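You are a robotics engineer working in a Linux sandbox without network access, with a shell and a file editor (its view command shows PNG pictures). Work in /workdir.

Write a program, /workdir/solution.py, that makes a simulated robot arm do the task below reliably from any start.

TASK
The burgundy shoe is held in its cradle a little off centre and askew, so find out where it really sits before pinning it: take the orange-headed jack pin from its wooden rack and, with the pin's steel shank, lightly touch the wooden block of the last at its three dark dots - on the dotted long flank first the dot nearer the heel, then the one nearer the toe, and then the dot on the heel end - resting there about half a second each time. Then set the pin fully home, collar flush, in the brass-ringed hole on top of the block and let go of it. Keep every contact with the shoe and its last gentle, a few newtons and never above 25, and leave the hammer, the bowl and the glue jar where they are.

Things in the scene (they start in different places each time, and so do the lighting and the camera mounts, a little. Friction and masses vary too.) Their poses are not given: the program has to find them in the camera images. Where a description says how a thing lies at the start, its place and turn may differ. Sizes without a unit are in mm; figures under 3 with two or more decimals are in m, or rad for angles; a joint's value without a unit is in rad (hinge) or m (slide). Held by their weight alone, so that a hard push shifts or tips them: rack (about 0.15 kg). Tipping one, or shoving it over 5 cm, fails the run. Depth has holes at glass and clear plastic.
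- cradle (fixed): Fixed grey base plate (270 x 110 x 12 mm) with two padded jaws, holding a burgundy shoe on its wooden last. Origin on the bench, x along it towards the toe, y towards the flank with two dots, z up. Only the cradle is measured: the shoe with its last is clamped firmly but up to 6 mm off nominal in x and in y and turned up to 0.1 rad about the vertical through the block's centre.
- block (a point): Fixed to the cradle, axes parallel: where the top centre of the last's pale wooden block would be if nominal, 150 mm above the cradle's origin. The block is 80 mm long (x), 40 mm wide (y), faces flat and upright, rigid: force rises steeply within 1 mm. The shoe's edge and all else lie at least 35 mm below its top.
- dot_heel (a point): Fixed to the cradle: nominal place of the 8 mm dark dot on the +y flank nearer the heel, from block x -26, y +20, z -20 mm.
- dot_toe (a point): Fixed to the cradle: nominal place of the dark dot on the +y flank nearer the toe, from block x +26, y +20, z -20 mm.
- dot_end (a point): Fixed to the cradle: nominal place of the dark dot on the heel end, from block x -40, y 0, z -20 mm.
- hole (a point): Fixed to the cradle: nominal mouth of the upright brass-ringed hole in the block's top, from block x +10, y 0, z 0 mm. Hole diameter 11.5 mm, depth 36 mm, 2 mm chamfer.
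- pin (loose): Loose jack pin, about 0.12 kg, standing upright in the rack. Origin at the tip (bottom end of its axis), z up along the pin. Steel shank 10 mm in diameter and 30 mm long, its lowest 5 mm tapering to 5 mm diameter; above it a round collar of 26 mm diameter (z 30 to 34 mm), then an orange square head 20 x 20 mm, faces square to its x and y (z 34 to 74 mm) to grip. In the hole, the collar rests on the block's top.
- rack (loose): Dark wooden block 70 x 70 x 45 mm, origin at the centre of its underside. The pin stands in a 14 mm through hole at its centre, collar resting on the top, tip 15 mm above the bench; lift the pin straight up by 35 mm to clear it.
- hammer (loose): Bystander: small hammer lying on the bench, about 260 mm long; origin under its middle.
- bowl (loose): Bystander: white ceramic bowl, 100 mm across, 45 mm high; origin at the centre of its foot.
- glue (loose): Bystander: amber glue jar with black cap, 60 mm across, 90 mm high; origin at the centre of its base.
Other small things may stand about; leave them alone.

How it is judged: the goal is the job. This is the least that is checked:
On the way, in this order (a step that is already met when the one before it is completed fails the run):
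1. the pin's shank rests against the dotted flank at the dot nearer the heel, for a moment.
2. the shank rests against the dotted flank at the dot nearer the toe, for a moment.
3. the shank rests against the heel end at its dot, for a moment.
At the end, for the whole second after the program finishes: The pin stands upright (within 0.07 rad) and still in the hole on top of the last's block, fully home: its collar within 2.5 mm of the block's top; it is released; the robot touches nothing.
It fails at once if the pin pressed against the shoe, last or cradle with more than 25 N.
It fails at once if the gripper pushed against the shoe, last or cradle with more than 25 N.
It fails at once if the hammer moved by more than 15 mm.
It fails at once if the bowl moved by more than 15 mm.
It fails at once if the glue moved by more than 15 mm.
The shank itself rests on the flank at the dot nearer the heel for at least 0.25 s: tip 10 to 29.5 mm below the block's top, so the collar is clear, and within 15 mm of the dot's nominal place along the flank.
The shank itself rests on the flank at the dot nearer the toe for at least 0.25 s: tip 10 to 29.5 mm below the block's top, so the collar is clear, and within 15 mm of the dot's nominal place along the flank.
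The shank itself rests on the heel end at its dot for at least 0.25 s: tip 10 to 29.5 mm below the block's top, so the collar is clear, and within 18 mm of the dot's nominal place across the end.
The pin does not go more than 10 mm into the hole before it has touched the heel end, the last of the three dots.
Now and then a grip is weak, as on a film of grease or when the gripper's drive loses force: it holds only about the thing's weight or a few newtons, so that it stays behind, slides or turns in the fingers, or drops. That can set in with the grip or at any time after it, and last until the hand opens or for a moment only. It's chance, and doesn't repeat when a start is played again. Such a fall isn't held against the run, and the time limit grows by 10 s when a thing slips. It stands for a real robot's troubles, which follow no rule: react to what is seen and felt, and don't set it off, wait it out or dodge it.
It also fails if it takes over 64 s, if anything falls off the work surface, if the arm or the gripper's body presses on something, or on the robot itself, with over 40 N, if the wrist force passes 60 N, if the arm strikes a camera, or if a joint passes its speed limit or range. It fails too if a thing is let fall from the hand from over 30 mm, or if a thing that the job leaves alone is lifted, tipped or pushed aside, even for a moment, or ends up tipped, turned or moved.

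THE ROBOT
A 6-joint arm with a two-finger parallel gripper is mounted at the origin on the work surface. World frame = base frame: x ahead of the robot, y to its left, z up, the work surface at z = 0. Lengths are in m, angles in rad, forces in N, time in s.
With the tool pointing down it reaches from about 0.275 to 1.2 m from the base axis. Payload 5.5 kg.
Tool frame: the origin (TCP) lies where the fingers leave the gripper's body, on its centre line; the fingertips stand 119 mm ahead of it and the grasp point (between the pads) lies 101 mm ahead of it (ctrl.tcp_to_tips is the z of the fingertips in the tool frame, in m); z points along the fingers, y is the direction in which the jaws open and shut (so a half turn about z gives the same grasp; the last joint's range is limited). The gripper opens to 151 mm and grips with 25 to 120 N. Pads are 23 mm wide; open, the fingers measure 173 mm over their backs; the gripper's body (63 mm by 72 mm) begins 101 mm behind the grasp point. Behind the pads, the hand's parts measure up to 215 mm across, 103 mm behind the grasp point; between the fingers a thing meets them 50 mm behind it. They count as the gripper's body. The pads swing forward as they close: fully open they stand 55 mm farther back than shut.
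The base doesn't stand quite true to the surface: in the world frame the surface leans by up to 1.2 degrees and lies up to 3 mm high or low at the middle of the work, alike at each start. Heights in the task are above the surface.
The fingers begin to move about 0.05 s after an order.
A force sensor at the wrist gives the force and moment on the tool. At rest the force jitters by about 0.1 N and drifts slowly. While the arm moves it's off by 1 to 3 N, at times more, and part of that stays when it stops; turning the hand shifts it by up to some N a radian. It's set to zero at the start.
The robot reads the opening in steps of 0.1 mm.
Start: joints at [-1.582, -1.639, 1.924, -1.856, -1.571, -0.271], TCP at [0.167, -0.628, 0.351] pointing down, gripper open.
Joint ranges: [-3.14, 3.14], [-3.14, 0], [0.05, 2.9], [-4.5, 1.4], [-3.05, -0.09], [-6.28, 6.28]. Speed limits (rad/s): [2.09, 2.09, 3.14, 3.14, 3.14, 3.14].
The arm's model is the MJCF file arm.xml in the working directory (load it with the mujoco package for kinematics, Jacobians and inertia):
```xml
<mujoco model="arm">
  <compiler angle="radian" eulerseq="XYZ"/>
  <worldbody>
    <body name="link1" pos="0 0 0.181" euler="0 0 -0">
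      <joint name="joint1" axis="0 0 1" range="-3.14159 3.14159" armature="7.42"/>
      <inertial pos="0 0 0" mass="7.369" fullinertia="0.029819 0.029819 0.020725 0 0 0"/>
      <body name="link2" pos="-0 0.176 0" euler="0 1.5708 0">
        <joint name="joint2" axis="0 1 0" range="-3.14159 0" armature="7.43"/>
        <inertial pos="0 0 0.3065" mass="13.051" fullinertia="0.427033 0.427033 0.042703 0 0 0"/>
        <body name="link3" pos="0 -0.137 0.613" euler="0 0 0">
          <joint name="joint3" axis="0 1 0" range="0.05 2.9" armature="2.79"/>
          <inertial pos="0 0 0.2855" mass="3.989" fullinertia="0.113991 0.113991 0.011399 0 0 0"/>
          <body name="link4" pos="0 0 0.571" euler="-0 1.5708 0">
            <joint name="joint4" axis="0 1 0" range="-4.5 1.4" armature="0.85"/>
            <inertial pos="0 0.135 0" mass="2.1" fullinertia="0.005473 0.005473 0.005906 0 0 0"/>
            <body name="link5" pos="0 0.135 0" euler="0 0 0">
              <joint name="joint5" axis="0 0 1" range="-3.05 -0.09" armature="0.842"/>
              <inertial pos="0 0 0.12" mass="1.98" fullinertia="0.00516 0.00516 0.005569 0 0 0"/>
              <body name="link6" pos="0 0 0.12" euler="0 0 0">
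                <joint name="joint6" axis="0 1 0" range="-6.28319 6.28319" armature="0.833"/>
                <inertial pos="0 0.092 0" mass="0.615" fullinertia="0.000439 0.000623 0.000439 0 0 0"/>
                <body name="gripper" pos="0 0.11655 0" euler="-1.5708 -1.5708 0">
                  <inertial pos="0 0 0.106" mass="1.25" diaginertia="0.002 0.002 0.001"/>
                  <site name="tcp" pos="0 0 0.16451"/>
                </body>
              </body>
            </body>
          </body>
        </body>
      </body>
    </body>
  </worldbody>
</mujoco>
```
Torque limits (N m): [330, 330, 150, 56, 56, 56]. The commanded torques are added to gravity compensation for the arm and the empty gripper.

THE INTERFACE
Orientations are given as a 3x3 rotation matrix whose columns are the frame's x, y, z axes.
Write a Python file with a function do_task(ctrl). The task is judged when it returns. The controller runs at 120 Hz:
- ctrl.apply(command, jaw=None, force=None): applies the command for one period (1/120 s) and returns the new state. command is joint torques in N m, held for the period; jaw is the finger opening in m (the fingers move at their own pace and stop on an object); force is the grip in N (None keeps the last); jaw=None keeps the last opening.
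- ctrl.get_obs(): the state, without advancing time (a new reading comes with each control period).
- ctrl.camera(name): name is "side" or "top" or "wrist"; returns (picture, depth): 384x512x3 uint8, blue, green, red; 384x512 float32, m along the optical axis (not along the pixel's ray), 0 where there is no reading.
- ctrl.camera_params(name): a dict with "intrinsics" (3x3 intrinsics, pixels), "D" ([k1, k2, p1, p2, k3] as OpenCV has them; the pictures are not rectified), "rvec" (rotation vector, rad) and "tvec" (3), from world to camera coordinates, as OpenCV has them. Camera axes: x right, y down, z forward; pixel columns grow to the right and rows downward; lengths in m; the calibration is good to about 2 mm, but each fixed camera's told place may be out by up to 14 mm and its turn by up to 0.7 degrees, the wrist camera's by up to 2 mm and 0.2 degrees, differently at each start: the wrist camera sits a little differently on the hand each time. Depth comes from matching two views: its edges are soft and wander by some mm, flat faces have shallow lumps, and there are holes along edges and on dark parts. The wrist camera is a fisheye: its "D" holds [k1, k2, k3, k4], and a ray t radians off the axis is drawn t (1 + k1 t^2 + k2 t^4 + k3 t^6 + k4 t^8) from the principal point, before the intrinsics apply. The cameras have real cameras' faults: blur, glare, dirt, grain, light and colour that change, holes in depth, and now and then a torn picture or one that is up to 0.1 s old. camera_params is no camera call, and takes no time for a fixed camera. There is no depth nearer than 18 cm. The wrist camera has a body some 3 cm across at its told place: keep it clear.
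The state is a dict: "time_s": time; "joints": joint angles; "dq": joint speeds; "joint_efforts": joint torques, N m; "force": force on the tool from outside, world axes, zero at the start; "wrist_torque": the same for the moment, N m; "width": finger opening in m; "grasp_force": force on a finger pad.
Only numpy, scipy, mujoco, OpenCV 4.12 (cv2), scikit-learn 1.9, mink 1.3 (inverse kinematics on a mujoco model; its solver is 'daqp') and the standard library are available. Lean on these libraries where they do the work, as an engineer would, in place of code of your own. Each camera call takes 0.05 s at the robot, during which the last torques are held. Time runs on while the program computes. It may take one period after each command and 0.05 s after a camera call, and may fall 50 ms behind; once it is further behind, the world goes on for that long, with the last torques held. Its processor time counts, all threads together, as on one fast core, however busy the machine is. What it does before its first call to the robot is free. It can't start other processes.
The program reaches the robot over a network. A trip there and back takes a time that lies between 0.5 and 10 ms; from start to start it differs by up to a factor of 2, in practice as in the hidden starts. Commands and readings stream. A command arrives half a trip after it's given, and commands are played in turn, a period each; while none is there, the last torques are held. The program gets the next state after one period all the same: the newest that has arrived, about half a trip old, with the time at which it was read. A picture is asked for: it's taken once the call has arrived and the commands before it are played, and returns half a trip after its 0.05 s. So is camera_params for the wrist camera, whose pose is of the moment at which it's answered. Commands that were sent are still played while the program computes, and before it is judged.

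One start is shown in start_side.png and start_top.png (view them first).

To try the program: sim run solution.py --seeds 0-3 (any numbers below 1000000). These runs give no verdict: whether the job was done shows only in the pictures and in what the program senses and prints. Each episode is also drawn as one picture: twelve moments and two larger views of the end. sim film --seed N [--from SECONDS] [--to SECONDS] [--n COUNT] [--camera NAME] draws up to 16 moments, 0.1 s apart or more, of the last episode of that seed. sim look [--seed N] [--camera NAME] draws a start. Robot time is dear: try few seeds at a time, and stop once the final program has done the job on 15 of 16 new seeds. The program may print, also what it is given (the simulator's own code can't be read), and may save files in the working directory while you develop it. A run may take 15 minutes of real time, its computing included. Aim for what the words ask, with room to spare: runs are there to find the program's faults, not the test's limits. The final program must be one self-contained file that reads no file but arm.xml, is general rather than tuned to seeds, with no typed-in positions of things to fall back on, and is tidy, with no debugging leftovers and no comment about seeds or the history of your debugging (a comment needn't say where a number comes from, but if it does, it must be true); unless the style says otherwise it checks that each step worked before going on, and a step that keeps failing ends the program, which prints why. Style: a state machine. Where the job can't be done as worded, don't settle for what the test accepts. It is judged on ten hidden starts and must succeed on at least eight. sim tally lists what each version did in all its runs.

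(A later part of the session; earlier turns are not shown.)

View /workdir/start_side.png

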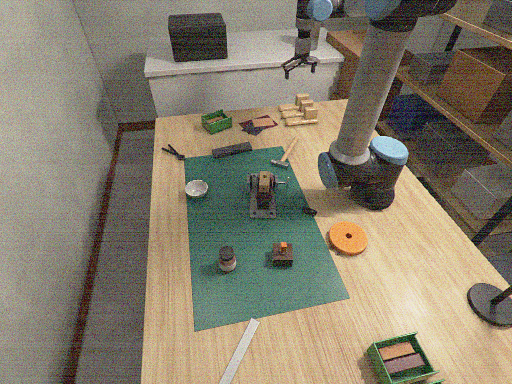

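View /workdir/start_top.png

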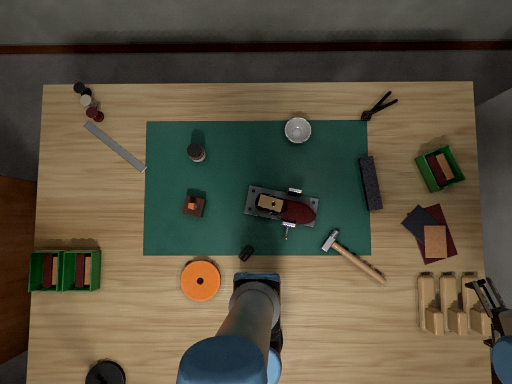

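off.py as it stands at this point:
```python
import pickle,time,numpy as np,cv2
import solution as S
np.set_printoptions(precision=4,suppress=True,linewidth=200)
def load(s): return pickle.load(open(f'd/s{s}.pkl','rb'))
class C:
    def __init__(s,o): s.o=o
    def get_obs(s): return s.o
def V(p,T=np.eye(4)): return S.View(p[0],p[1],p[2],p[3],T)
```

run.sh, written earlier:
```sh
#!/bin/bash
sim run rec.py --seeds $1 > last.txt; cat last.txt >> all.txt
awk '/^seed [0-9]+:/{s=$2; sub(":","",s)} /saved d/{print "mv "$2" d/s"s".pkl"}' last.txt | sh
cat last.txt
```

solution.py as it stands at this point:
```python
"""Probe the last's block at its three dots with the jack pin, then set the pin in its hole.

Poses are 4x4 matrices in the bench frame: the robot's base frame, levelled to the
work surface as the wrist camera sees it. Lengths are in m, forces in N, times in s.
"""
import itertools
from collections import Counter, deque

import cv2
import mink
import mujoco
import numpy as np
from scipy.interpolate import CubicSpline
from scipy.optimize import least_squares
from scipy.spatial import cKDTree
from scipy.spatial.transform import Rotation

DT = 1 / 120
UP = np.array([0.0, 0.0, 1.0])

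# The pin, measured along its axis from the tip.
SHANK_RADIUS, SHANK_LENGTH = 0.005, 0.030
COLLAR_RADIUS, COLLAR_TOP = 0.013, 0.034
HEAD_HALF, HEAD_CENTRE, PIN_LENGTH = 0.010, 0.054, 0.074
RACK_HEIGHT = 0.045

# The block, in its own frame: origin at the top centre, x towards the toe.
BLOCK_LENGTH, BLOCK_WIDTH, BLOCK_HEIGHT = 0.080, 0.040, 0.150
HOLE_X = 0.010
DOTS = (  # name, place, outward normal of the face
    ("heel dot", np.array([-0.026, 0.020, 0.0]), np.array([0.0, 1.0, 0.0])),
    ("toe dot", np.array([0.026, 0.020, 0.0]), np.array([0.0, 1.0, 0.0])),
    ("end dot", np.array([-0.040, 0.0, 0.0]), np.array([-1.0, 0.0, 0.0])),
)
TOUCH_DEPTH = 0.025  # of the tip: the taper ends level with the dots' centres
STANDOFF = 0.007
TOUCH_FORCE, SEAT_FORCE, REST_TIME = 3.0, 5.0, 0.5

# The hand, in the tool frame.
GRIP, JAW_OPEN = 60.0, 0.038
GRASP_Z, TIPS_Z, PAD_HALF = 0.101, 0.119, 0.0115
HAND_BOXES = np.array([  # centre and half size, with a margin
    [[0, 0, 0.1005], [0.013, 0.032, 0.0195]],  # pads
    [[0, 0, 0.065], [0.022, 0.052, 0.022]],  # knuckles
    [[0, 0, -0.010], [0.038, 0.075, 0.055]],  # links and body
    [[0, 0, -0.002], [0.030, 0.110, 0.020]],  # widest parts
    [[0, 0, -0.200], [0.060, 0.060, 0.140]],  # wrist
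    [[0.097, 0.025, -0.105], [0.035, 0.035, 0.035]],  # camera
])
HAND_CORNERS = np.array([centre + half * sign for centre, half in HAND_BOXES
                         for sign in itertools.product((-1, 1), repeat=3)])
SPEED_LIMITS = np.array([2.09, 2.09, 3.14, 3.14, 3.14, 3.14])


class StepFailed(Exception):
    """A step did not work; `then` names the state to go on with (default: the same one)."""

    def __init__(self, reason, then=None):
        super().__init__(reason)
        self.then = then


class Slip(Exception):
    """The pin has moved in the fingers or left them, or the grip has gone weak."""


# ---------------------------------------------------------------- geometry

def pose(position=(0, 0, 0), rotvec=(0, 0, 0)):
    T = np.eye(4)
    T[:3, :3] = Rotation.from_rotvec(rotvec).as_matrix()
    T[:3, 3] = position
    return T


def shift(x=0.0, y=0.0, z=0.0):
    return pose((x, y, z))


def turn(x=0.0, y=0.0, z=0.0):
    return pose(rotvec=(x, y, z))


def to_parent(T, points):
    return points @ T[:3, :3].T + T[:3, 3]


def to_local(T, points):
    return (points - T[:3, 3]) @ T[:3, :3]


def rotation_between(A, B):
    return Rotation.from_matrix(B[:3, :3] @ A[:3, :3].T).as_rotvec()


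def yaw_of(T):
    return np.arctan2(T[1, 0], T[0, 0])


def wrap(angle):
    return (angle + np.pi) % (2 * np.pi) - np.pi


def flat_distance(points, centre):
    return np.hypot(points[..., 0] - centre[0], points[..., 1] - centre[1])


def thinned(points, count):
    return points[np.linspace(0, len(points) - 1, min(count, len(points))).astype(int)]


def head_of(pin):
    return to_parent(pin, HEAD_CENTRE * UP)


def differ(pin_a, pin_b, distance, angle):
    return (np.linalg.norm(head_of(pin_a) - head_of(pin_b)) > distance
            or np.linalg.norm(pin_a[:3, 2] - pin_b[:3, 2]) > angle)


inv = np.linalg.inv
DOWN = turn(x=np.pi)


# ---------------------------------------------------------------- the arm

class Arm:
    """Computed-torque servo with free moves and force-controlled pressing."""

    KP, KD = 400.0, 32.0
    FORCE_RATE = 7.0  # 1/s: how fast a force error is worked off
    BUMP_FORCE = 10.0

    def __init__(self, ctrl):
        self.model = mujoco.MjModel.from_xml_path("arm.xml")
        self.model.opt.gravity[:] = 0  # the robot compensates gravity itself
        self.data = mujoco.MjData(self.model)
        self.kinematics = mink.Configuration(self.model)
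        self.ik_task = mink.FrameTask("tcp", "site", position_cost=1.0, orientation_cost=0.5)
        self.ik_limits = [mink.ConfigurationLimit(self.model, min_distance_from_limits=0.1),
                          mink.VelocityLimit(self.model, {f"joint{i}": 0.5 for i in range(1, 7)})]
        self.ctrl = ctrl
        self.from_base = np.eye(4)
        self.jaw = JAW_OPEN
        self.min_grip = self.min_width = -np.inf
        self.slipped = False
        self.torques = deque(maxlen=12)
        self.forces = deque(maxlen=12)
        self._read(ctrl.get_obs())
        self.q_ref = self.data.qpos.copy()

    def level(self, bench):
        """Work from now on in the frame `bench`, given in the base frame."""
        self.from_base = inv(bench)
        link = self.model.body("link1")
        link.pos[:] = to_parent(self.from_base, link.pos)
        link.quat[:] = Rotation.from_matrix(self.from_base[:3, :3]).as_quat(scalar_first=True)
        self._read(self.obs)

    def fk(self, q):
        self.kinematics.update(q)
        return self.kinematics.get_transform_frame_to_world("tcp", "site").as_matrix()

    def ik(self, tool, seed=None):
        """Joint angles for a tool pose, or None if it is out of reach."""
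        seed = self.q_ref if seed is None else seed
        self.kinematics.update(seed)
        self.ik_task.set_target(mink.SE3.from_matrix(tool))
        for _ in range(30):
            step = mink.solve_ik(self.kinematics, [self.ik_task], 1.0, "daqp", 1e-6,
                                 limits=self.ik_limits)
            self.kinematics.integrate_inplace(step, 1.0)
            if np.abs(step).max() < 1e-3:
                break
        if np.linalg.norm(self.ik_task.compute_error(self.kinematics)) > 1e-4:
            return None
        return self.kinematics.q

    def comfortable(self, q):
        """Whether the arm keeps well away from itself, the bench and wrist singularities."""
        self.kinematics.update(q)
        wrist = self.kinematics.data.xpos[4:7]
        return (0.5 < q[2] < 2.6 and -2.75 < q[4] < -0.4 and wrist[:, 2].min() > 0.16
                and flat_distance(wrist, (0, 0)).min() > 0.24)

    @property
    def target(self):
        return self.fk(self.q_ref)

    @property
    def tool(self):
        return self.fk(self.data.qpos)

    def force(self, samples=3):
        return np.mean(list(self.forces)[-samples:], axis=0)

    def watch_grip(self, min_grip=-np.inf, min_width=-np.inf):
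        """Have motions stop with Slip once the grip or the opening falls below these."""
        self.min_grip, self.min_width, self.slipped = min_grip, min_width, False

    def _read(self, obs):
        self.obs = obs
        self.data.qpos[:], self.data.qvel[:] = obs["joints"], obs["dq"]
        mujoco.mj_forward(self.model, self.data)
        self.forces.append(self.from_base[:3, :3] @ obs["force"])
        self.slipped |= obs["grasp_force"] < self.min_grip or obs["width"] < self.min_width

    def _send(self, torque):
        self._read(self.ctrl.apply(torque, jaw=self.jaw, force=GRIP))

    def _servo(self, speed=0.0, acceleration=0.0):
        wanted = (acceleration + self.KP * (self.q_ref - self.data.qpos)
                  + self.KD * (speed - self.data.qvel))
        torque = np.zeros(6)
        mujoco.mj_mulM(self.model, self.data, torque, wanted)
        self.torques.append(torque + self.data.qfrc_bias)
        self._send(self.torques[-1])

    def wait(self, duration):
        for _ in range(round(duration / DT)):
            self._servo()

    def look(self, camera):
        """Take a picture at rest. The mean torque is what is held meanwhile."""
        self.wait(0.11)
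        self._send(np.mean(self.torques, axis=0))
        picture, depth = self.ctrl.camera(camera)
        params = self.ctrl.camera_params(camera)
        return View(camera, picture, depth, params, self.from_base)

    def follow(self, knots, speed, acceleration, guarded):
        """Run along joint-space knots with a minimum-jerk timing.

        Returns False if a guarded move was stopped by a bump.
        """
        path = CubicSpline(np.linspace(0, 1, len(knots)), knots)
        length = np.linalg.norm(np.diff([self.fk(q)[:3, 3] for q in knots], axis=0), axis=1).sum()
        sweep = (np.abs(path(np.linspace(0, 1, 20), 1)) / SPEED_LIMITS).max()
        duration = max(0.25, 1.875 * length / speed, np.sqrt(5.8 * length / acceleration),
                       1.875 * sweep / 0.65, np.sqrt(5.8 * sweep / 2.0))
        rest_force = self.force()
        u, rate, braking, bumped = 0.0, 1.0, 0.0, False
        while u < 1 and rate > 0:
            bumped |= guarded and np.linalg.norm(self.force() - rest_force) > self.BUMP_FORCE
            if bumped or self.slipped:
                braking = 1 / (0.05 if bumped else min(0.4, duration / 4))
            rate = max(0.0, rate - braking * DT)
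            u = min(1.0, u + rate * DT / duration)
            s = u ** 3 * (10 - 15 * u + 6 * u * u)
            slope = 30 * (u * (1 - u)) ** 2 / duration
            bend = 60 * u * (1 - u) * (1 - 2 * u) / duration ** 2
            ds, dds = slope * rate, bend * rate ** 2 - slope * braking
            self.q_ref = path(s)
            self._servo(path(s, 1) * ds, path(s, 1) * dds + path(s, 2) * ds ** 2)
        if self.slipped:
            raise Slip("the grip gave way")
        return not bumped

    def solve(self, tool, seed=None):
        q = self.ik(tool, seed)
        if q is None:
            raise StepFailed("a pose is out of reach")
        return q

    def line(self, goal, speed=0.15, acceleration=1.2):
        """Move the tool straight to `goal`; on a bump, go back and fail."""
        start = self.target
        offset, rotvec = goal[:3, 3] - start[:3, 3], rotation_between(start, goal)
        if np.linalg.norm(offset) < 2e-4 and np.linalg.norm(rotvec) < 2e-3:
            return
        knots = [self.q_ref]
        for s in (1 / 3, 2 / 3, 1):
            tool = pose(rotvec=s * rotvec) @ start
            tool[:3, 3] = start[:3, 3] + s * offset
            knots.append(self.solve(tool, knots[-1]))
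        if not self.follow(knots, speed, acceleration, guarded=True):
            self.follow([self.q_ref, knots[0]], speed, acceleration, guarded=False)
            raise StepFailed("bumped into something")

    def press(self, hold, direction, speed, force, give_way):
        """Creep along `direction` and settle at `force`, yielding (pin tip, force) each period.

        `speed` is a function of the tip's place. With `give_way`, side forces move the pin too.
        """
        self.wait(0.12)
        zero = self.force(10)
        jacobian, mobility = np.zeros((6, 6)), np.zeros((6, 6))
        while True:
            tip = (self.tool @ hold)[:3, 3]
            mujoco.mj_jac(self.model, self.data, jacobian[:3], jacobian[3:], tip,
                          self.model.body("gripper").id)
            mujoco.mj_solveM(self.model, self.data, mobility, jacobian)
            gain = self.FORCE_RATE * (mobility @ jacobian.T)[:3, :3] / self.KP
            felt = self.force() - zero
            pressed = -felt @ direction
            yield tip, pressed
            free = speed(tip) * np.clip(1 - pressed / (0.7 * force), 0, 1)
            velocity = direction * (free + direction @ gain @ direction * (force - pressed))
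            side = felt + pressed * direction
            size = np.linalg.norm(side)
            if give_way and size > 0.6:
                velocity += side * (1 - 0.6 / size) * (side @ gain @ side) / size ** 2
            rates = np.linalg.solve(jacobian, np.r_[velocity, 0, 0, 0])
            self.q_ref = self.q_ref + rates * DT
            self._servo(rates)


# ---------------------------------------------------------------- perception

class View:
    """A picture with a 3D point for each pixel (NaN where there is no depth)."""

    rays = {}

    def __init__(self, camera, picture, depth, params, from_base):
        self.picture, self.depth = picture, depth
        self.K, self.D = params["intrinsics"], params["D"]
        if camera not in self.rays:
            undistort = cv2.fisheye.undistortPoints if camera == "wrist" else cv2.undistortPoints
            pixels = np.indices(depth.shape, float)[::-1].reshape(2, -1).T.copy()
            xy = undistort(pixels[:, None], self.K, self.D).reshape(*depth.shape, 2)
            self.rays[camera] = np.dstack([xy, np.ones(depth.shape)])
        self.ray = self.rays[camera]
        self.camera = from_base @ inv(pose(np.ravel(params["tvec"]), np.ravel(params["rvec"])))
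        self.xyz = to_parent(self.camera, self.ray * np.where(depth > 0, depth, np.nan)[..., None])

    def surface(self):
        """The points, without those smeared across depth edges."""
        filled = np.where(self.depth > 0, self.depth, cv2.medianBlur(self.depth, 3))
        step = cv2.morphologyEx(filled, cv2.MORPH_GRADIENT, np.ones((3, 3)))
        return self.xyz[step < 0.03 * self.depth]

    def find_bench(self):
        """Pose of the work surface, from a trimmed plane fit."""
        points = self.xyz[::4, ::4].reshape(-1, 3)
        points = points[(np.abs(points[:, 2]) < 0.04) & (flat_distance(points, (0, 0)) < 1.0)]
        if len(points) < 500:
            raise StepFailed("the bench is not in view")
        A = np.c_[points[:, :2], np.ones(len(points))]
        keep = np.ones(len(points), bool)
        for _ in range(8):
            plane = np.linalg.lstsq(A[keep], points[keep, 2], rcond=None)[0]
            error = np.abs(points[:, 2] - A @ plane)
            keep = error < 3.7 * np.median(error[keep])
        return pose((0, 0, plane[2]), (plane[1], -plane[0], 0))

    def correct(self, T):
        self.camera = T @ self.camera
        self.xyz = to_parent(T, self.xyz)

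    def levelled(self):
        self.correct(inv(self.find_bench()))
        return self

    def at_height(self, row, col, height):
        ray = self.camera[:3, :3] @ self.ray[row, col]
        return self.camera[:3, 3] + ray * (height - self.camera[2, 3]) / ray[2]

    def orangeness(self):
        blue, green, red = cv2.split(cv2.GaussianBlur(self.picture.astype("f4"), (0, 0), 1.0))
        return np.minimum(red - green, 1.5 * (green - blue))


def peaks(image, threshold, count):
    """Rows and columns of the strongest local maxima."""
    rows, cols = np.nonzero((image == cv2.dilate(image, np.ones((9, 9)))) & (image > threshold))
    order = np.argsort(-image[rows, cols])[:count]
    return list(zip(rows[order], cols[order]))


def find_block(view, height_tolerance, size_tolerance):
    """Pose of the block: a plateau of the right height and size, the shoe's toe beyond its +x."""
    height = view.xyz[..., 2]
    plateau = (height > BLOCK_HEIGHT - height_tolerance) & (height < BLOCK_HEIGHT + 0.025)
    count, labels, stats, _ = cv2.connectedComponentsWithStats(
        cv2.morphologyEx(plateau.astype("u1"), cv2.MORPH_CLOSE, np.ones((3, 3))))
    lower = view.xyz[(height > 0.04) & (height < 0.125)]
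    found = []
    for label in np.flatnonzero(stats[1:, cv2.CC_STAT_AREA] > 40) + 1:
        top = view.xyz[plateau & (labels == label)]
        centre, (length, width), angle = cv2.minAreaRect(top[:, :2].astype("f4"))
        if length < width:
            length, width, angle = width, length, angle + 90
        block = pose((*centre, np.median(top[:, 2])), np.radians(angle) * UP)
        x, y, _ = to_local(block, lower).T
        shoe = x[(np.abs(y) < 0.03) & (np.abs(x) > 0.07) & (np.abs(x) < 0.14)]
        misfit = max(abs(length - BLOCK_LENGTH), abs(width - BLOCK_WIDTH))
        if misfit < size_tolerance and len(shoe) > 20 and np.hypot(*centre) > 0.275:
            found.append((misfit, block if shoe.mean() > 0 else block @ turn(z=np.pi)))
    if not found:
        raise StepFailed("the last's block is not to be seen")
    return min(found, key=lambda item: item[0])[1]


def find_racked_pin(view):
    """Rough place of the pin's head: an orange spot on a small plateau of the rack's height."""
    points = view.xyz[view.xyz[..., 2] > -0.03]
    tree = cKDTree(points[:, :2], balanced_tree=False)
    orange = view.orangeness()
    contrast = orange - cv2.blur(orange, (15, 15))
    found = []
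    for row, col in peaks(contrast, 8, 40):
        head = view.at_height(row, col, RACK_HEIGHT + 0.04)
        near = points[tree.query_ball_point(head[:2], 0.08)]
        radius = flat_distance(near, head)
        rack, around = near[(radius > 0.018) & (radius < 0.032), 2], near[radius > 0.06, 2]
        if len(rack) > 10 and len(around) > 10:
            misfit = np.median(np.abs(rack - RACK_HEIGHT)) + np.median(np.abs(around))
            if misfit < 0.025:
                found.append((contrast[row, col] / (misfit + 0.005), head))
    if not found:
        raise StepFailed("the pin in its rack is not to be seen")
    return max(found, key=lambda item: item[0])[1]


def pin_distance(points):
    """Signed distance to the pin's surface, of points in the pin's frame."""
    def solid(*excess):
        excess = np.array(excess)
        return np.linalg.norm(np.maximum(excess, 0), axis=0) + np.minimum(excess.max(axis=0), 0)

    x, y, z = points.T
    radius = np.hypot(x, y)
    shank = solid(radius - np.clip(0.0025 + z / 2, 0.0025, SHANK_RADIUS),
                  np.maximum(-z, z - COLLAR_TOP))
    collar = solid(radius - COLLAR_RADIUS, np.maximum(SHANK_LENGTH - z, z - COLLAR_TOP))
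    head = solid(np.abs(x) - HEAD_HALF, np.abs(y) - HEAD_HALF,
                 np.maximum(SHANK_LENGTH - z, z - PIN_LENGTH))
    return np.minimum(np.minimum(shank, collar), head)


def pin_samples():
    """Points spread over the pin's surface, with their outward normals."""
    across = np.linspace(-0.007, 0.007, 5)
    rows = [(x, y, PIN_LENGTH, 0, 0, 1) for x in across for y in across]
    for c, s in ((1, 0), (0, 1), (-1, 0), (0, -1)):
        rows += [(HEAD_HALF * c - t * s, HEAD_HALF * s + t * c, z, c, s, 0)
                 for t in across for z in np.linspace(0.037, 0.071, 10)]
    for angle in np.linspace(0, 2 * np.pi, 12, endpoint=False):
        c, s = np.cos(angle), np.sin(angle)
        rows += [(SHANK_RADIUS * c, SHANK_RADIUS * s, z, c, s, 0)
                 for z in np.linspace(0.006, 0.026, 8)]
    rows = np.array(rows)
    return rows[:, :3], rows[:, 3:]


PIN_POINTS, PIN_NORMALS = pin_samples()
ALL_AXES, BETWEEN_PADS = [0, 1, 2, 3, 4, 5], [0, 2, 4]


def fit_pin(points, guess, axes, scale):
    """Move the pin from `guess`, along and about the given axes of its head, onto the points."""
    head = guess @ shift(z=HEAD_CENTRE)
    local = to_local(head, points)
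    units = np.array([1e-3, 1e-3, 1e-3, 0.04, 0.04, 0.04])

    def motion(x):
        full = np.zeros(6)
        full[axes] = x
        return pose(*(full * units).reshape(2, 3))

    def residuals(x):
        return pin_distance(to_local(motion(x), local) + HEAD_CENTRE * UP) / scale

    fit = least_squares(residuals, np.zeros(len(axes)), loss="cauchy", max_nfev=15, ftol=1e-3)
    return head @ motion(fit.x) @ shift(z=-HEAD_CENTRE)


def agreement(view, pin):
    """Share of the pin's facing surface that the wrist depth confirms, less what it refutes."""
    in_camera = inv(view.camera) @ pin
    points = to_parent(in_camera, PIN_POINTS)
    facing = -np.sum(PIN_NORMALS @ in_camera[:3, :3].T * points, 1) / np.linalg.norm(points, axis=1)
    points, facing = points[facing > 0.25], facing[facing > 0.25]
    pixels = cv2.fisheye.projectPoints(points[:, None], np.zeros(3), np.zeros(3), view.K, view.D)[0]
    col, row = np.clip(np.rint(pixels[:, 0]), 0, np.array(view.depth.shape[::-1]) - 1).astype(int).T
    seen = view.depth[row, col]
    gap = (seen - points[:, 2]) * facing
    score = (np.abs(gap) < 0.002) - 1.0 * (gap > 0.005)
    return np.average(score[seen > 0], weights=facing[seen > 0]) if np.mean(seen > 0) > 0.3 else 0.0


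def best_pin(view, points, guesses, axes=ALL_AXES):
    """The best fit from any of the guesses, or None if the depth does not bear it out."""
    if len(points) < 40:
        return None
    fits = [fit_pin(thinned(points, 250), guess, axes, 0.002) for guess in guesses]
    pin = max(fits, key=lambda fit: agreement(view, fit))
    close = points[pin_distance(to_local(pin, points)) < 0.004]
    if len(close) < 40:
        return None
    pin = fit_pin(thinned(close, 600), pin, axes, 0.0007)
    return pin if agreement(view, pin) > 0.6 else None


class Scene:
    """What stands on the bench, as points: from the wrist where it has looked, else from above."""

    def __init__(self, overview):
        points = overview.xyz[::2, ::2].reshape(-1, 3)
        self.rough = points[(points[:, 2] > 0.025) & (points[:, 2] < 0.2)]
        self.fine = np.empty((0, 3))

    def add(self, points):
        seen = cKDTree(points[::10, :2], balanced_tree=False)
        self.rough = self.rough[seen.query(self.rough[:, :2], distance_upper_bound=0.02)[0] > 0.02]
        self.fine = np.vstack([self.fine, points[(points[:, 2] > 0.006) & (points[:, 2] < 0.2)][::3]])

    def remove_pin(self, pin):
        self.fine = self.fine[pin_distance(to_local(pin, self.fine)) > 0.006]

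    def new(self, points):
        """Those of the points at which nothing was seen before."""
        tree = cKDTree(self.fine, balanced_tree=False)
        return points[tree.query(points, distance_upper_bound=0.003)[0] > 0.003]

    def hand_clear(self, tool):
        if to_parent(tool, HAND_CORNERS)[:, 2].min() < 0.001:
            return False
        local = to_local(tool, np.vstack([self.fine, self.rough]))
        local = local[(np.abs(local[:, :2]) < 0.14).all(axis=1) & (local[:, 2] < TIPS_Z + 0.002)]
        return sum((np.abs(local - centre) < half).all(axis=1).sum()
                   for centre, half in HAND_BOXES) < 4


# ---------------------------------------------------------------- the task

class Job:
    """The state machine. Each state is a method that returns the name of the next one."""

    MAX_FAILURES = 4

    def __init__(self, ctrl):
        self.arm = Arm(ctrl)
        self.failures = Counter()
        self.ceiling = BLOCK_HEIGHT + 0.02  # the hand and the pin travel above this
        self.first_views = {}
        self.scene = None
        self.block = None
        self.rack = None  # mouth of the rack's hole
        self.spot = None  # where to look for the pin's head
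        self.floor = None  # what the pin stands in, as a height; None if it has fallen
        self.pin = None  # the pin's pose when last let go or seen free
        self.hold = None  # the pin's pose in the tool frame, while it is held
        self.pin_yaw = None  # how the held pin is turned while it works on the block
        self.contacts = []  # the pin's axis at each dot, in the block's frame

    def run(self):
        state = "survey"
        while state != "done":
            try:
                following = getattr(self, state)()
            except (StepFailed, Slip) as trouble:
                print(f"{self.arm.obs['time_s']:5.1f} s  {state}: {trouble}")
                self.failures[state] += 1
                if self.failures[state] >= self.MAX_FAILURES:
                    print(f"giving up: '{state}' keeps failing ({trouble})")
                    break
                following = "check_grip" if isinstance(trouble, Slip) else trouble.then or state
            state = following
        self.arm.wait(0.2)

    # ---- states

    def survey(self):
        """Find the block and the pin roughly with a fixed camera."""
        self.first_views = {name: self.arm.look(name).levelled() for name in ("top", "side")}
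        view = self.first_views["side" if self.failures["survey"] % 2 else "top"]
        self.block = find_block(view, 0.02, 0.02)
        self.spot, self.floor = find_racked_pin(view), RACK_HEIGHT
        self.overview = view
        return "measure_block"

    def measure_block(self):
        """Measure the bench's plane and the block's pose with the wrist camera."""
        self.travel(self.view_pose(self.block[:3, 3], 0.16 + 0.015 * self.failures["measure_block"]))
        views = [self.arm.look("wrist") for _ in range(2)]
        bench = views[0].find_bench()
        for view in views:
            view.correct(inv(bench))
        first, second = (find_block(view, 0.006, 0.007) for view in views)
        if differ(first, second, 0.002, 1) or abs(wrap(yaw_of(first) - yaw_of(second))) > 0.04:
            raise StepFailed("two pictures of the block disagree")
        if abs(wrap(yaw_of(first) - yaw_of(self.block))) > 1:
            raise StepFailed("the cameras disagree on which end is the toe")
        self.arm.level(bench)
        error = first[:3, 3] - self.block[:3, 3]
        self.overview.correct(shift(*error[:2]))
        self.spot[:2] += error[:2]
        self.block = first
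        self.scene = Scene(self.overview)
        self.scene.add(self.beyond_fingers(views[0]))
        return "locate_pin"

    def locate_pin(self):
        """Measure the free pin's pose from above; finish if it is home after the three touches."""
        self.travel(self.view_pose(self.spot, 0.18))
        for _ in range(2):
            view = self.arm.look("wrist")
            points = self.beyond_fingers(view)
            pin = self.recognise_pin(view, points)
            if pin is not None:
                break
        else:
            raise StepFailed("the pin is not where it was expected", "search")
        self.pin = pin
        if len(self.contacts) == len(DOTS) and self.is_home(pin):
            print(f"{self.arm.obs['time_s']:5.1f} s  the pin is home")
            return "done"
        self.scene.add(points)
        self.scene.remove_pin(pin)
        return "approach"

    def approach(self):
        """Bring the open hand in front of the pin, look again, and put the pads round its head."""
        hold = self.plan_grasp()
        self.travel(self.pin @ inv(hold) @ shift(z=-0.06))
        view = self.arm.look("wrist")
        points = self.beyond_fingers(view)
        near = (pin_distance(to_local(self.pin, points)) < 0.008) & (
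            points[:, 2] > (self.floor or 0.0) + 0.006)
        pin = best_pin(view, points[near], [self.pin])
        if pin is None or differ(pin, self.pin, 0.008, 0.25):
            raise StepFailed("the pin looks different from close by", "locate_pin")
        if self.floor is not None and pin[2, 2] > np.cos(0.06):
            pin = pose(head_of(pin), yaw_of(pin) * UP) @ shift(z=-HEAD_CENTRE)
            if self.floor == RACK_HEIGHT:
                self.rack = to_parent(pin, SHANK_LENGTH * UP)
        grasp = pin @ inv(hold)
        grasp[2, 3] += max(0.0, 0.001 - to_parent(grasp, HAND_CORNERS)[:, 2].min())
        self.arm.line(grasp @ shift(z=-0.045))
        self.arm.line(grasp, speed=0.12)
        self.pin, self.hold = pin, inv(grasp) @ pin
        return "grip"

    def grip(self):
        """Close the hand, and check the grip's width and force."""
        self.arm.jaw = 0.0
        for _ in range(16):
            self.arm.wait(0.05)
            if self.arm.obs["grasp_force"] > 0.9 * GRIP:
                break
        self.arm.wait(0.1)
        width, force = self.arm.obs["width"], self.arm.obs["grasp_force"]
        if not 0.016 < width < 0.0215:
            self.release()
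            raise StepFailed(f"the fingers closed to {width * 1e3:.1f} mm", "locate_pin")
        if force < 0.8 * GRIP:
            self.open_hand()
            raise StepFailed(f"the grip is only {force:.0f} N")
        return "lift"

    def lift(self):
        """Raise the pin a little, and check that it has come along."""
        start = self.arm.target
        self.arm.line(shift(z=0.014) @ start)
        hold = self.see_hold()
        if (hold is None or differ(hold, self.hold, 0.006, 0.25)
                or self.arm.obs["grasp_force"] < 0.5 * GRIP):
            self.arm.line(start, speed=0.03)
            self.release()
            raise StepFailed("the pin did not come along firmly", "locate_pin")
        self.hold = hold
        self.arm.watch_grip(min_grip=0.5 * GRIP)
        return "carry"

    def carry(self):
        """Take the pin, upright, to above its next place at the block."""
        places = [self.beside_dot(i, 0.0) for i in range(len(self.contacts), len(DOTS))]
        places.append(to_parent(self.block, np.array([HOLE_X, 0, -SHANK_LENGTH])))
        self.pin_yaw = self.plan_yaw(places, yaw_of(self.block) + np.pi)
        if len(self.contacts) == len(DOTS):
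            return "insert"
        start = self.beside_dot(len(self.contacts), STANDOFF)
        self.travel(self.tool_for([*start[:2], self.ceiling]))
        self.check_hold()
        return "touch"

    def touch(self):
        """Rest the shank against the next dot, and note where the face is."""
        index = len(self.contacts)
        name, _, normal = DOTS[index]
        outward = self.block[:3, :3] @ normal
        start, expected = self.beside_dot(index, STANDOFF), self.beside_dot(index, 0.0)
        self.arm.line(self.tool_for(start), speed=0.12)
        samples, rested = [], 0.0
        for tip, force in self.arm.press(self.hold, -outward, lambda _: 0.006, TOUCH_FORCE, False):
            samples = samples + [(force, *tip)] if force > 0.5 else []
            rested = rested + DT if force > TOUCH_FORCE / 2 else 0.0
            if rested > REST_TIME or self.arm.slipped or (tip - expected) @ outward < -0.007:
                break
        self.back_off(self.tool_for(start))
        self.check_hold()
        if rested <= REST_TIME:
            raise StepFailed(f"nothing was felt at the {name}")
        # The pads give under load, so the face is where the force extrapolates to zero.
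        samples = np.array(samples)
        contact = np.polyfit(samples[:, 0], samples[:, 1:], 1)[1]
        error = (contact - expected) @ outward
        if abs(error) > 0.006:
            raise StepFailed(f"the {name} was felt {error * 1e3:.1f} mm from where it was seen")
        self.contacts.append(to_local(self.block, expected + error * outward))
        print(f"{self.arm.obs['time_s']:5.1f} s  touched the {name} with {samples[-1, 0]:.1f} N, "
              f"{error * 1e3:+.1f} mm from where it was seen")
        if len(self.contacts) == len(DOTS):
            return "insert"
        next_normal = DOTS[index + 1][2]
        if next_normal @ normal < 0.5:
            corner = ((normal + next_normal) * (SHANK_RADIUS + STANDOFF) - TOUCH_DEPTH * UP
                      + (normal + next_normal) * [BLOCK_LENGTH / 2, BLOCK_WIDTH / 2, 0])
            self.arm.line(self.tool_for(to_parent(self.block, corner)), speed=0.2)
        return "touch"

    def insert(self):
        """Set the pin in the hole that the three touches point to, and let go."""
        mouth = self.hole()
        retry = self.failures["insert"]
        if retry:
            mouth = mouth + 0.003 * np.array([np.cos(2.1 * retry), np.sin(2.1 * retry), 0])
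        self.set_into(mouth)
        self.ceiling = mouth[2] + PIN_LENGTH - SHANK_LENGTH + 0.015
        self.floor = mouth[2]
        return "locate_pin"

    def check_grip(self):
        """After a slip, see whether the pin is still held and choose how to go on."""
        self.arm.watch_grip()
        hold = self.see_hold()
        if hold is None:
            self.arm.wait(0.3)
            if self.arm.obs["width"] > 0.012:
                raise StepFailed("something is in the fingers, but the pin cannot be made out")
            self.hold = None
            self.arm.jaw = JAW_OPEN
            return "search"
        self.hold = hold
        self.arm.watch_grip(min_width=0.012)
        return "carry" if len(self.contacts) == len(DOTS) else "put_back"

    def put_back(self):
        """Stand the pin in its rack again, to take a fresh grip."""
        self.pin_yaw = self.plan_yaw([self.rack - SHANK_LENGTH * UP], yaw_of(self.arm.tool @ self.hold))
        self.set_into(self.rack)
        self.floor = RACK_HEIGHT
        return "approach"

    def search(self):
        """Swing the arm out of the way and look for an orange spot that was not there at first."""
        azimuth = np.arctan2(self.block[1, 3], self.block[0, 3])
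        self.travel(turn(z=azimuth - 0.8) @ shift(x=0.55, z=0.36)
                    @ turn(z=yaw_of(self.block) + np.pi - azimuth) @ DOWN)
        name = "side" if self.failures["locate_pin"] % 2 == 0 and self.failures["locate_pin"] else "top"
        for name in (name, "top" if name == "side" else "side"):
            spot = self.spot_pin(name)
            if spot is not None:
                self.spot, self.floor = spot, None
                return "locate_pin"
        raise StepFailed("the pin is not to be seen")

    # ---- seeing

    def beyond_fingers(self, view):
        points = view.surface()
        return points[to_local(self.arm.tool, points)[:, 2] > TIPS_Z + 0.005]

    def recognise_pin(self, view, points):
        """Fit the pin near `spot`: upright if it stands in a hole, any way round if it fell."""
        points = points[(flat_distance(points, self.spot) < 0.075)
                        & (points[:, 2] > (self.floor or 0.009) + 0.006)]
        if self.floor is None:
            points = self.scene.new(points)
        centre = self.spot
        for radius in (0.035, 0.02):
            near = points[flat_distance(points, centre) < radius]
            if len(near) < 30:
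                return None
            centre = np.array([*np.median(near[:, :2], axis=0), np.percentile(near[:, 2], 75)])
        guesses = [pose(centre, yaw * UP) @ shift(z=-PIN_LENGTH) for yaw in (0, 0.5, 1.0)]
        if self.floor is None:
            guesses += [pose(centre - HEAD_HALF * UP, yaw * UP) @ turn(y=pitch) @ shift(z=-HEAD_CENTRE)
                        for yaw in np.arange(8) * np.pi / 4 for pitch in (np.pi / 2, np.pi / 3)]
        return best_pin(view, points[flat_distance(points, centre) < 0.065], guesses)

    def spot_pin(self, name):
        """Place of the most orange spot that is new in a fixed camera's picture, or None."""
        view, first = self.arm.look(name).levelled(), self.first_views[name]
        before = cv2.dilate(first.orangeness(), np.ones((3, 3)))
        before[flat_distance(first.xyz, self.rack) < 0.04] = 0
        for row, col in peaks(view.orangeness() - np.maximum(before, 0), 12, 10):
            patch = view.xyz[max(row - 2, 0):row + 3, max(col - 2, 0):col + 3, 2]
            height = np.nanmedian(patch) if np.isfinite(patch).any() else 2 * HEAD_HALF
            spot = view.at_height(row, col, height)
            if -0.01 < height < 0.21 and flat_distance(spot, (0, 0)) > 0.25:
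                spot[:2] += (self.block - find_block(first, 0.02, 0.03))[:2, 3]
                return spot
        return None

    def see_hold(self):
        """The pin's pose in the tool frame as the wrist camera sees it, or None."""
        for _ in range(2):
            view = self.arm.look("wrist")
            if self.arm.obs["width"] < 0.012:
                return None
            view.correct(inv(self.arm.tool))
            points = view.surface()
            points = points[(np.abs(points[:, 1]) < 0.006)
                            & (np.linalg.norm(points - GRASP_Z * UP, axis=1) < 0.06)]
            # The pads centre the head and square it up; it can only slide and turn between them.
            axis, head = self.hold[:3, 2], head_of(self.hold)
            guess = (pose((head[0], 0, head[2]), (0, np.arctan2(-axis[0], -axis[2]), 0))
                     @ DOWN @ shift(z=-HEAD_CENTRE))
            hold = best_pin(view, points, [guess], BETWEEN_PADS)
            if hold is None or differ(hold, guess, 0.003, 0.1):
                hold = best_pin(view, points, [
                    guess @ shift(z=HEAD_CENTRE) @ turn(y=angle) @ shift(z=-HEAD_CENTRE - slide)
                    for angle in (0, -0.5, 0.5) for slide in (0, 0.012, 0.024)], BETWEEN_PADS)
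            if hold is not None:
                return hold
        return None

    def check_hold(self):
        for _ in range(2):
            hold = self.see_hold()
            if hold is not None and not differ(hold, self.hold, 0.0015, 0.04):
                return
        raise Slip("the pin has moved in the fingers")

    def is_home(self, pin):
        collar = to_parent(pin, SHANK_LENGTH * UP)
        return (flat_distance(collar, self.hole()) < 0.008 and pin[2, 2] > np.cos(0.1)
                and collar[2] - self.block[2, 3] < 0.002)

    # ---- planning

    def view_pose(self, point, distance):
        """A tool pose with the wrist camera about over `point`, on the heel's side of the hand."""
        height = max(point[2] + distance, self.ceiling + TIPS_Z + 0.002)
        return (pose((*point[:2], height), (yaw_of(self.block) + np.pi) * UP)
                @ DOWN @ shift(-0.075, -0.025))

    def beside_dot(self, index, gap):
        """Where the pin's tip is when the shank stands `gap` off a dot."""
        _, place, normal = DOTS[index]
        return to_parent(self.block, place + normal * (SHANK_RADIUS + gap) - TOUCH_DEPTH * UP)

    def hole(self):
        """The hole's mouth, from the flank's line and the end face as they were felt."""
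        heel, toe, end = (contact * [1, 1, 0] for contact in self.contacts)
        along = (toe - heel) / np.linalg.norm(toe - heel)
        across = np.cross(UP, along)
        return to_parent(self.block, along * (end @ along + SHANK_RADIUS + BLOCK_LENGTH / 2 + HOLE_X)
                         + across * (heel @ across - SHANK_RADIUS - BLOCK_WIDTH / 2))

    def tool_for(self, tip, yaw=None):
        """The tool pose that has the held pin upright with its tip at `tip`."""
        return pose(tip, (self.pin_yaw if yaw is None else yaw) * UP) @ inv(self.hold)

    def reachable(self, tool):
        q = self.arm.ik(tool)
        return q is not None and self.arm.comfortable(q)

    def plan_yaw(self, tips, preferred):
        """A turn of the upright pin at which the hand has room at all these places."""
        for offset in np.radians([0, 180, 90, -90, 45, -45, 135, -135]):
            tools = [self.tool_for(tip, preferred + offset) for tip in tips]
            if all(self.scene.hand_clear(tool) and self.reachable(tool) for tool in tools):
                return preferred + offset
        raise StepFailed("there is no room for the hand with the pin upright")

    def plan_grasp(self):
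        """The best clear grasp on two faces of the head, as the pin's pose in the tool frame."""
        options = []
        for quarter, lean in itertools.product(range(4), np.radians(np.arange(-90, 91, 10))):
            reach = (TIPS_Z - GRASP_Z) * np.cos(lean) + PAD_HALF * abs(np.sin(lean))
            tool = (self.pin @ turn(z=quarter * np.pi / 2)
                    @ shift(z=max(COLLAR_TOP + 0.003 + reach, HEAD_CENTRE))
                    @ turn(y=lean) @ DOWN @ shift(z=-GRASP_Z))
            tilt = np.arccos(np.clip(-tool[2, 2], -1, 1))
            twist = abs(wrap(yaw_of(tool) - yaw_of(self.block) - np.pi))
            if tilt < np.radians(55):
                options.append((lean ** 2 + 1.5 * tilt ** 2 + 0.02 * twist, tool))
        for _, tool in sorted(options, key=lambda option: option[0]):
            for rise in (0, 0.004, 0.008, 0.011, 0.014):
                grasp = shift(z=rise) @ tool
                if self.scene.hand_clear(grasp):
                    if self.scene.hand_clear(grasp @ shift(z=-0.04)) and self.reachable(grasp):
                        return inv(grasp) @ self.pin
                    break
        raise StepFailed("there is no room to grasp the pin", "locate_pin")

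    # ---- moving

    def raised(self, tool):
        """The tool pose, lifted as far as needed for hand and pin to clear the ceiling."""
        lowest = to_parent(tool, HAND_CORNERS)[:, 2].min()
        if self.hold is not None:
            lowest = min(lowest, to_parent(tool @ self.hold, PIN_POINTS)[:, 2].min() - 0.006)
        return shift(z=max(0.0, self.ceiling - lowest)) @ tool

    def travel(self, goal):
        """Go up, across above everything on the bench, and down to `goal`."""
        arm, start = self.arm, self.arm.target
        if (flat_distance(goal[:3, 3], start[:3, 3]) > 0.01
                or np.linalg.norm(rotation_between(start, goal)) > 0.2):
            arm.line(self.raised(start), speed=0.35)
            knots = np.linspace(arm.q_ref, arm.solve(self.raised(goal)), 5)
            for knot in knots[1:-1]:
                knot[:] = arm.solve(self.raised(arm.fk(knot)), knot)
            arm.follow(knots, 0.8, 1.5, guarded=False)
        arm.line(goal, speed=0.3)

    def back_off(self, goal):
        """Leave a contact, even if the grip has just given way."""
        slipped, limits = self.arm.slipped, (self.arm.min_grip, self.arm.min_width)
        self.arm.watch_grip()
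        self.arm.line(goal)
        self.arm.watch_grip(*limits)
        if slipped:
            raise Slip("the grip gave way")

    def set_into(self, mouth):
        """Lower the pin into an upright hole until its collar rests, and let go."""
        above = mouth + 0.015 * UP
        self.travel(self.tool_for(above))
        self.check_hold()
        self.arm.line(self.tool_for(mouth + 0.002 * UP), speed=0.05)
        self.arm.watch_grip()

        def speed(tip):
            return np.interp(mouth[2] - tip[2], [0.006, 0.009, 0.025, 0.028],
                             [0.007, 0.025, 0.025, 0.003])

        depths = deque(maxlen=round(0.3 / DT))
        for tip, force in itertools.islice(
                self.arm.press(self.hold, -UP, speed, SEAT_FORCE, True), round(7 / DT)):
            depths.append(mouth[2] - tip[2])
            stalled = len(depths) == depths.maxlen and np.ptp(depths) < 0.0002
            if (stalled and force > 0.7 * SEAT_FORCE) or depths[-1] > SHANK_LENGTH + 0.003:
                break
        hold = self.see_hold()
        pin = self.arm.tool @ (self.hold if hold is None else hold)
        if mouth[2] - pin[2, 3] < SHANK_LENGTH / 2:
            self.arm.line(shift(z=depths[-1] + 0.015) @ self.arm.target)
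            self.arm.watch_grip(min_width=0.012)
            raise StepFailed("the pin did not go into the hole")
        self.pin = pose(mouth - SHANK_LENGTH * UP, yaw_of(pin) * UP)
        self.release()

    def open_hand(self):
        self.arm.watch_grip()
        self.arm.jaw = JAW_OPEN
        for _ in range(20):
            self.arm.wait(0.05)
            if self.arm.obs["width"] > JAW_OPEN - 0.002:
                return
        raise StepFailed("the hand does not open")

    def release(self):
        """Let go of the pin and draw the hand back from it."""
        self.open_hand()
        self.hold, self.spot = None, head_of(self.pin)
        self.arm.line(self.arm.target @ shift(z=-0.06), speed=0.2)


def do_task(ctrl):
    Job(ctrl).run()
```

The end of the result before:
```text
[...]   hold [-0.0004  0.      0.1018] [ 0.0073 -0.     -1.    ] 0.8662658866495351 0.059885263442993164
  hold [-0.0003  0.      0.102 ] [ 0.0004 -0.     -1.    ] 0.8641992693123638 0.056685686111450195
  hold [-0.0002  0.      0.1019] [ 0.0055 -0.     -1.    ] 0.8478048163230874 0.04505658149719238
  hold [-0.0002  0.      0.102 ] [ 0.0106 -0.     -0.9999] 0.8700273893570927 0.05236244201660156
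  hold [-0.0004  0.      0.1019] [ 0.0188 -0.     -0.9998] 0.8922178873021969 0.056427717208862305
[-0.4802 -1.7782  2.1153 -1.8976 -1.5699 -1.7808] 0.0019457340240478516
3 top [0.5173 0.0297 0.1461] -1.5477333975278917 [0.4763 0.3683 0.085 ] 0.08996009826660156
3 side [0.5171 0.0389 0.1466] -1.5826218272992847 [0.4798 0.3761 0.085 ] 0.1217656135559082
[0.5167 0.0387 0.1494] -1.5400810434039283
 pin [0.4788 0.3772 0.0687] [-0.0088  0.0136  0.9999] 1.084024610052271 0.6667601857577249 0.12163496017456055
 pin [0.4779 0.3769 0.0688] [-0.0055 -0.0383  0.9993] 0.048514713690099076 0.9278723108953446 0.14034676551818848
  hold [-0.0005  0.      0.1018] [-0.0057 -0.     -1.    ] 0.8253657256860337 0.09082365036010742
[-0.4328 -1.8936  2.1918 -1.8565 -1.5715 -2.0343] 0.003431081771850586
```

```bash
cd /workdir; python - <<'E'
s=open('solution.py').read()
def rep(a,b):
    global s
    assert s.count(a)==1,(s.count(a),a); s=s.replace(a,b)
rep('''        seed = self.q_ref if seed is None else seed
''','''        if seed is None:
            seed, now = self.q_ref.copy(), self.target
            swing = azimuth_of(tool) - azimuth_of(now)
            seed[0] += swing
            seed[5] = wrap(seed[5] - (yaw_of(tool) - yaw_of(now) - swing) + 1) - 1
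''')
rep('''def wrap(angle):''','''def azimuth_of(T):
    return np.arctan2(T[1, 3], T[0, 3])


def wrap(angle):''')
rep("wrap(seed[5] - (yaw_of(tool) - yaw_of(now) - swing) + 1) - 1","seed[5] - wrap(yaw_of(tool) - yaw_of(now) - swing)\n            if abs(seed[5]) > 5:\n                seed[5] = wrap(seed[5])")
rep("seed[5] = seed[5] - wrap","seed[5] -= wrap")
rep("azimuth = np.arctan2(self.block[1, 3], self.block[0, 3])","azimuth = azimuth_of(self.block)")
rep("np.dstack([xy, np.ones(depth.shape)])",'np.dstack([xy, np.ones(depth.shape)]).astype("f4")')
rep("        self.xyz = to_parent(self.camera, self.ray * np.where(depth > 0, depth, np.nan)[..., None])",
"        self.xyz = cv2.transform(self.ray * np.where(depth > 0, depth, np.nan)[..., None],\n                                 self.camera[:3])")
rep("        self.xyz = to_parent(T, self.xyz)","        self.xyz = cv2.transform(self.xyz, T[:3])")
rep('''    def at_height(''','''    def registered(self, block):
        """Shift a fixed camera's view so that its block lies on the measured one."""
        top = self.xyz[(flat_distance(self.xyz, block[:3, 3]) < 0.08)
                       & (np.abs(self.xyz[..., 2] - BLOCK_HEIGHT) < 0.012)]
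        if len(top) > 40:
            self.correct(shift(*(block[:2, 3] - top[:, :2].mean(axis=0))))
        return self

    def at_height(''')
rep('''        error = first[:3, 3] - self.block[:3, 3]
        self.overview.correct(shift(*error[:2]))
        self.spot[:2] += error[:2]
        self.block = first
        self.scene = Scene(self.overview)
''','''        self.spot[:2] += first[:2, 3] - self.block[:2, 3]
        self.block = first
        for view in self.first_views.values():
            view.registered(self.block)
        self.scene = Scene(self.first_views["top"])
''')
rep('''        view = self.first_views["side" if self.failures["survey"] % 2 else "top"]
        self.block = find_block(view, 0.02, 0.02)
''','''        view = self.first_views["side" if self.failures["survey"] % 2 else "top"]
        self.block = find_block(view, 0.016, 0.025)
''')
rep("        self.overview = view\n","")
rep("view, first = self.arm.look(name).levelled(), self.first_views[name]","view, first = self.arm.look(name).levelled().registered(self.block), self.first_views[name]")
rep("                spot[:2] += (self.block - find_block(first, 0.02, 0.03))[:2, 3]\n","")
rep('''    return pin if agreement(view, pin) > 0.6 else None
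''','''    return pin if agreement(view, pin) > 0.5 else None


def squared_up(view, pin):
    """A standing pin's pose refined by the outline of its head's top; others are left as they are."""
    if pin is None or pin[2, 2] < np.cos(0.12):
        return pin
    top = to_parent(pin, PIN_LENGTH * UP)
    face = view.xyz[(flat_distance(view.xyz, top) < 0.022) & (np.abs(view.xyz[..., 2] - top[2]) < 0.005)]
    centre, size, angle = cv2.minAreaRect(face[:, :2])
    if np.abs(np.array(size) - 2 * HEAD_HALF).max() > 0.005:
        return pin
    quarters = np.round((yaw_of(pin) - np.radians(angle)) / (np.pi / 2))
    return pose((*centre, top[2] - PIN_LENGTH), (np.radians(angle) + quarters * np.pi / 2) * UP)
''')
rep("        return best_pin(view, points[flat_distance(points, centre) < 0.065], guesses)","        return squared_up(view, best_pin(view, points[flat_distance(points, centre) < 0.065], guesses))")
rep("        pin = best_pin(view, points[near], [self.pin])","        pin = squared_up(view, best_pin(view, points[near], [self.pin]))")
rep('''        if self.floor is not None and pin[2, 2] > np.cos(0.06):
            pin = pose(head_of(pin), yaw_of(pin) * UP) @ shift(z=-HEAD_CENTRE)
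            if self.floor == RACK_HEIGHT:
                self.rack = to_parent(pin, SHANK_LENGTH * UP)
''','''        if self.floor == RACK_HEIGHT:
            self.rack = to_parent(pin, SHANK_LENGTH * UP)
''')
open('solution.py','w').write(s)
E
python - <<'E'
from off import *
for s in range(4):
    o=load(s); P=o['pics']
    for i in (0,1):
        t=time.time(); v=V(P[i]).levelled()
        try: b=S.find_block(v,.016,.025); print(s,P[i][0],b[:3,3],S.yaw_of(b),S.find_racked_pin(v),time.time()-t)
        except Exception as e: print(s,i,repr(e))
    job=S.Job(C(P[0][4])); arm=job.arm
    v=V(P[2]); arm.level(v.find_bench()); v=V(P[2],arm.from_base); job.block=S.find_block(v,.006,.007)
    job.spot=S.find_racked_pin(V(P[0]).levelled()); job.floor=.045
    print(arm.ik(job.view_pose(job.block[:3,3],.16)))
    for i in (4,5):
        arm._read(P[i][4]); t=time.time(); v=V(P[i],arm.from_base); pts=job.beyond_fingers(v); pin=job.recognise_pin(v,pts); print(' pin',S.head_of(pin),pin[:3,2],S.yaw_of(pin)%(np.pi/2),S.agreement(v,pin),time.time()-t)
    t=time.time(); job.scene=S.Scene(V(P[0]).levelled().registered(job.block)); job.scene.add(pts); job.scene.remove_pin(pin); job.pin=pin; print(time.time()-t)
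    print(job.plan_grasp()[:3,2:].T,time.time()-t)
E
echo solution > which; ./run.sh 4-7
```

```text
0 top [ 0.5181 -0.1565  0.1464] -1.7839618657153462 [0.4907 0.176  0.085 ] 0.1598985195159912
0 1 StepFailed("the last's block is not to be seen")
[-0.7836 -1.8351  2.1524 -1.8748 -1.5757 -2.1358]
seed 4: ran (5.08 s)
  peaks (forces smoothed over 0.04 s; joint_speed as a share of its limit): {'wrist_N': 2.78, 'joint_speed': 0.59}
  printed:
    Traceback (most recent call last):
      File "/workdir/rec.py", line 19, in do_task
        try: S.do_task(w)
             ~~~~~~~~~^^^
      File "/workdir/solution.py", line 994, in do_task
        Job(ctrl).run()
        ~~~~~~~~~~~~~^^
      File "/workdir/solution.py", line 584, in run
        following = getattr(self, state)()
      File "/workdir/solution.py", line 632, in locate_pin
        pin = self.recognise_pin(view, points)
      File "/workdir/solution.py", line 811, in recognise_pin
        return squared_up(view, best_pin(view, points[flat_distance(points, centre) < 0.065], guesses))
      File "/workdir/solution.py", line 521, in squared_up
        centre, size, angle = cv2.minAreaRect(face[:, :2])
                              ~~~~~~~~~~~~~~~^^^^^^^^^^^^^
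    cv2.error: OpenCV(4.12.0) /io/opencv/modules/imgproc/src/convhull.cpp:143: error: (-215:Assertion failed) total >= 0 && (depth == CV_32F || depth == CV_32S) in function 'convexHull'
    
    saved d/r3828403.pkl
seed 5: ran (4.98 s)
  peaks (forces smoothed over 0.04 s; joint_speed as a share of its limit): {'wrist_N': 2.76, 'joint_speed': 0.61}
  printed:
    Traceback (most recent call last):
      File "/workdir/rec.py", line 19, in do_task
        try: S.do_task(w)
             ~~~~~~~~~^^^
      File "/workdir/solution.py", line 994, in do_task
        Job(ctrl).run()
        ~~~~~~~~~~~~~^^
      File "/workdir/solution.py", line 584, in run
        following = getattr(self, state)()
      File "/workdir/solution.py", line 632, in locate_pin
        pin = self.recognise_pin(view, points)
      File "/workdir/solution.py", line 811, in recognise_pin
        return squared_up(view, best_pin(view, points[flat_distance(points, centre) < 0.065], guesses))
      File "/workdir/solution.py", line 521, in squared_up
        centre, size, angle = cv2.minAreaRect(face[:, :2])
                              ~~~~~~~~~~~~~~~^^^^^^^^^^^^^
    cv2.error: OpenCV(4.12.0) /io/opencv/modules/imgproc/src/convhull.cpp:143: error: (-215:Assertion failed) total >= 0 && (depth == CV_32F || depth == CV_32S) in function 'convexHull'
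    
    saved d/r11746791.pkl
seed 6: ran (5.13 s)
  peaks (forces smoothed over 0.04 s; joint_speed as a share of its limit): {'wrist_N': 2.81, 'joint_speed': 0.65}
  printed:
    Traceback (most recent call last):
      File "/workdir/rec.py", line 19, in do_task
        try: S.do_task(w)
             ~~~~~~~~~^^^
      File "/workdir/solution.py", line 994, in do_task
        Job(ctrl).run()
        ~~~~~~~~~~~~~^^
      File "/workdir/solution.py", line 584, in run
        following = getattr(self, state)()
      File "/workdir/solution.py", line 632, in locate_pin
        pin = self.recognise_pin(view, points)
      File "/workdir/solution.py", line 811, in recognise_pin
        return squared_up(view, best_pin(view, points[flat_distance(points, centre) < 0.065], guesses))
      File "/workdir/solution.py", line 521, in squared_up
        centre, size, angle = cv2.minAreaRect(face[:, :2])
                              ~~~~~~~~~~~~~~~^^^^^^^^^^^^^
    cv2.error: OpenCV(4.12.0) /io/opencv/modules/imgproc/src/convhull.cpp:143: error: (-215:Assertion failed) total >= 0 && (depth == CV_32F || depth == CV_32S) in function 'convexHull'
    
    saved d/r10114503.pkl
seed 7: ran (4.83 s, 0.06 s of it while the program computed)
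  peaks (forces smoothed over 0.04 s; joint_speed as a share of its limit): {'wrist_N': 2.77, 'joint_speed': 0.65}
  printed:
    Traceback (most recent call last):
      File "/workdir/rec.py", line 19, in do_task
        try: S.do_task(w)
             ~~~~~~~~~^^^
      File "/workdir/solution.py", line 994, in do_task
        Job(ctrl).run()
        ~~~~~~~~~~~~~^^
      File "/workdir/solution.py", line 584, in run
        following = getattr(self, state)()
      File "/workdir/solution.py", line 632, in locate_pin
        pin = self.recognise_pin(view, points)
      File "/workdir/solution.py", line 811, in recognise_pin
        return squared_up(view, best_pin(view, points[flat_distance(points, centre) < 0.065], guesses))
      File "/workdir/solution.py", line 521, in squared_up
        centre, size, angle = cv2.minAreaRect(face[:, :2])
                              ~~~~~~~~~~~~~~~^^^^^^^^^^^^^
    cv2.error: OpenCV(4.12.0) /io/opencv/modules/imgproc/src/convhull.cpp:143: error: (-215:Assertion failed) total >= 0 && (depth == CV_32F || depth == CV_32S) in function 'convexHull'
    
    saved d/r9636256.pkl
seed 4 drawn, picture: /workdir/pics/film_9_4.png
seed 5 drawn, picture: /workdir/pics/film_9_5.png
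seed 6 drawn, picture: /workdir/pics/film_9_6.png
seed 7 drawn, picture: /workdir/pics/film_9_7.png
4 run
Traceback (most recent call last):
  File "<stdin>", line 13, in <module>
  File "/workdir/solution.py", line 811, in recognise_pin
    return squared_up(view, best_pin(view, points[flat_distance(points, centre) < 0.065], guesses))
  File "/workdir/solution.py", line 521, in squared_up
    centre, size, angle = cv2.minAreaRect(face[:, :2])
                          ~~~~~~~~~~~~~~~^^^^^^^^^^^^^
cv2.error: OpenCV(4.12.0) /io/opencv/modules/imgproc/src/convhull.cpp:143: error: (-215:Assertion failed) total >= 0 && (depth == CV_32F || depth == CV_32S) in function 'convexHull'
```

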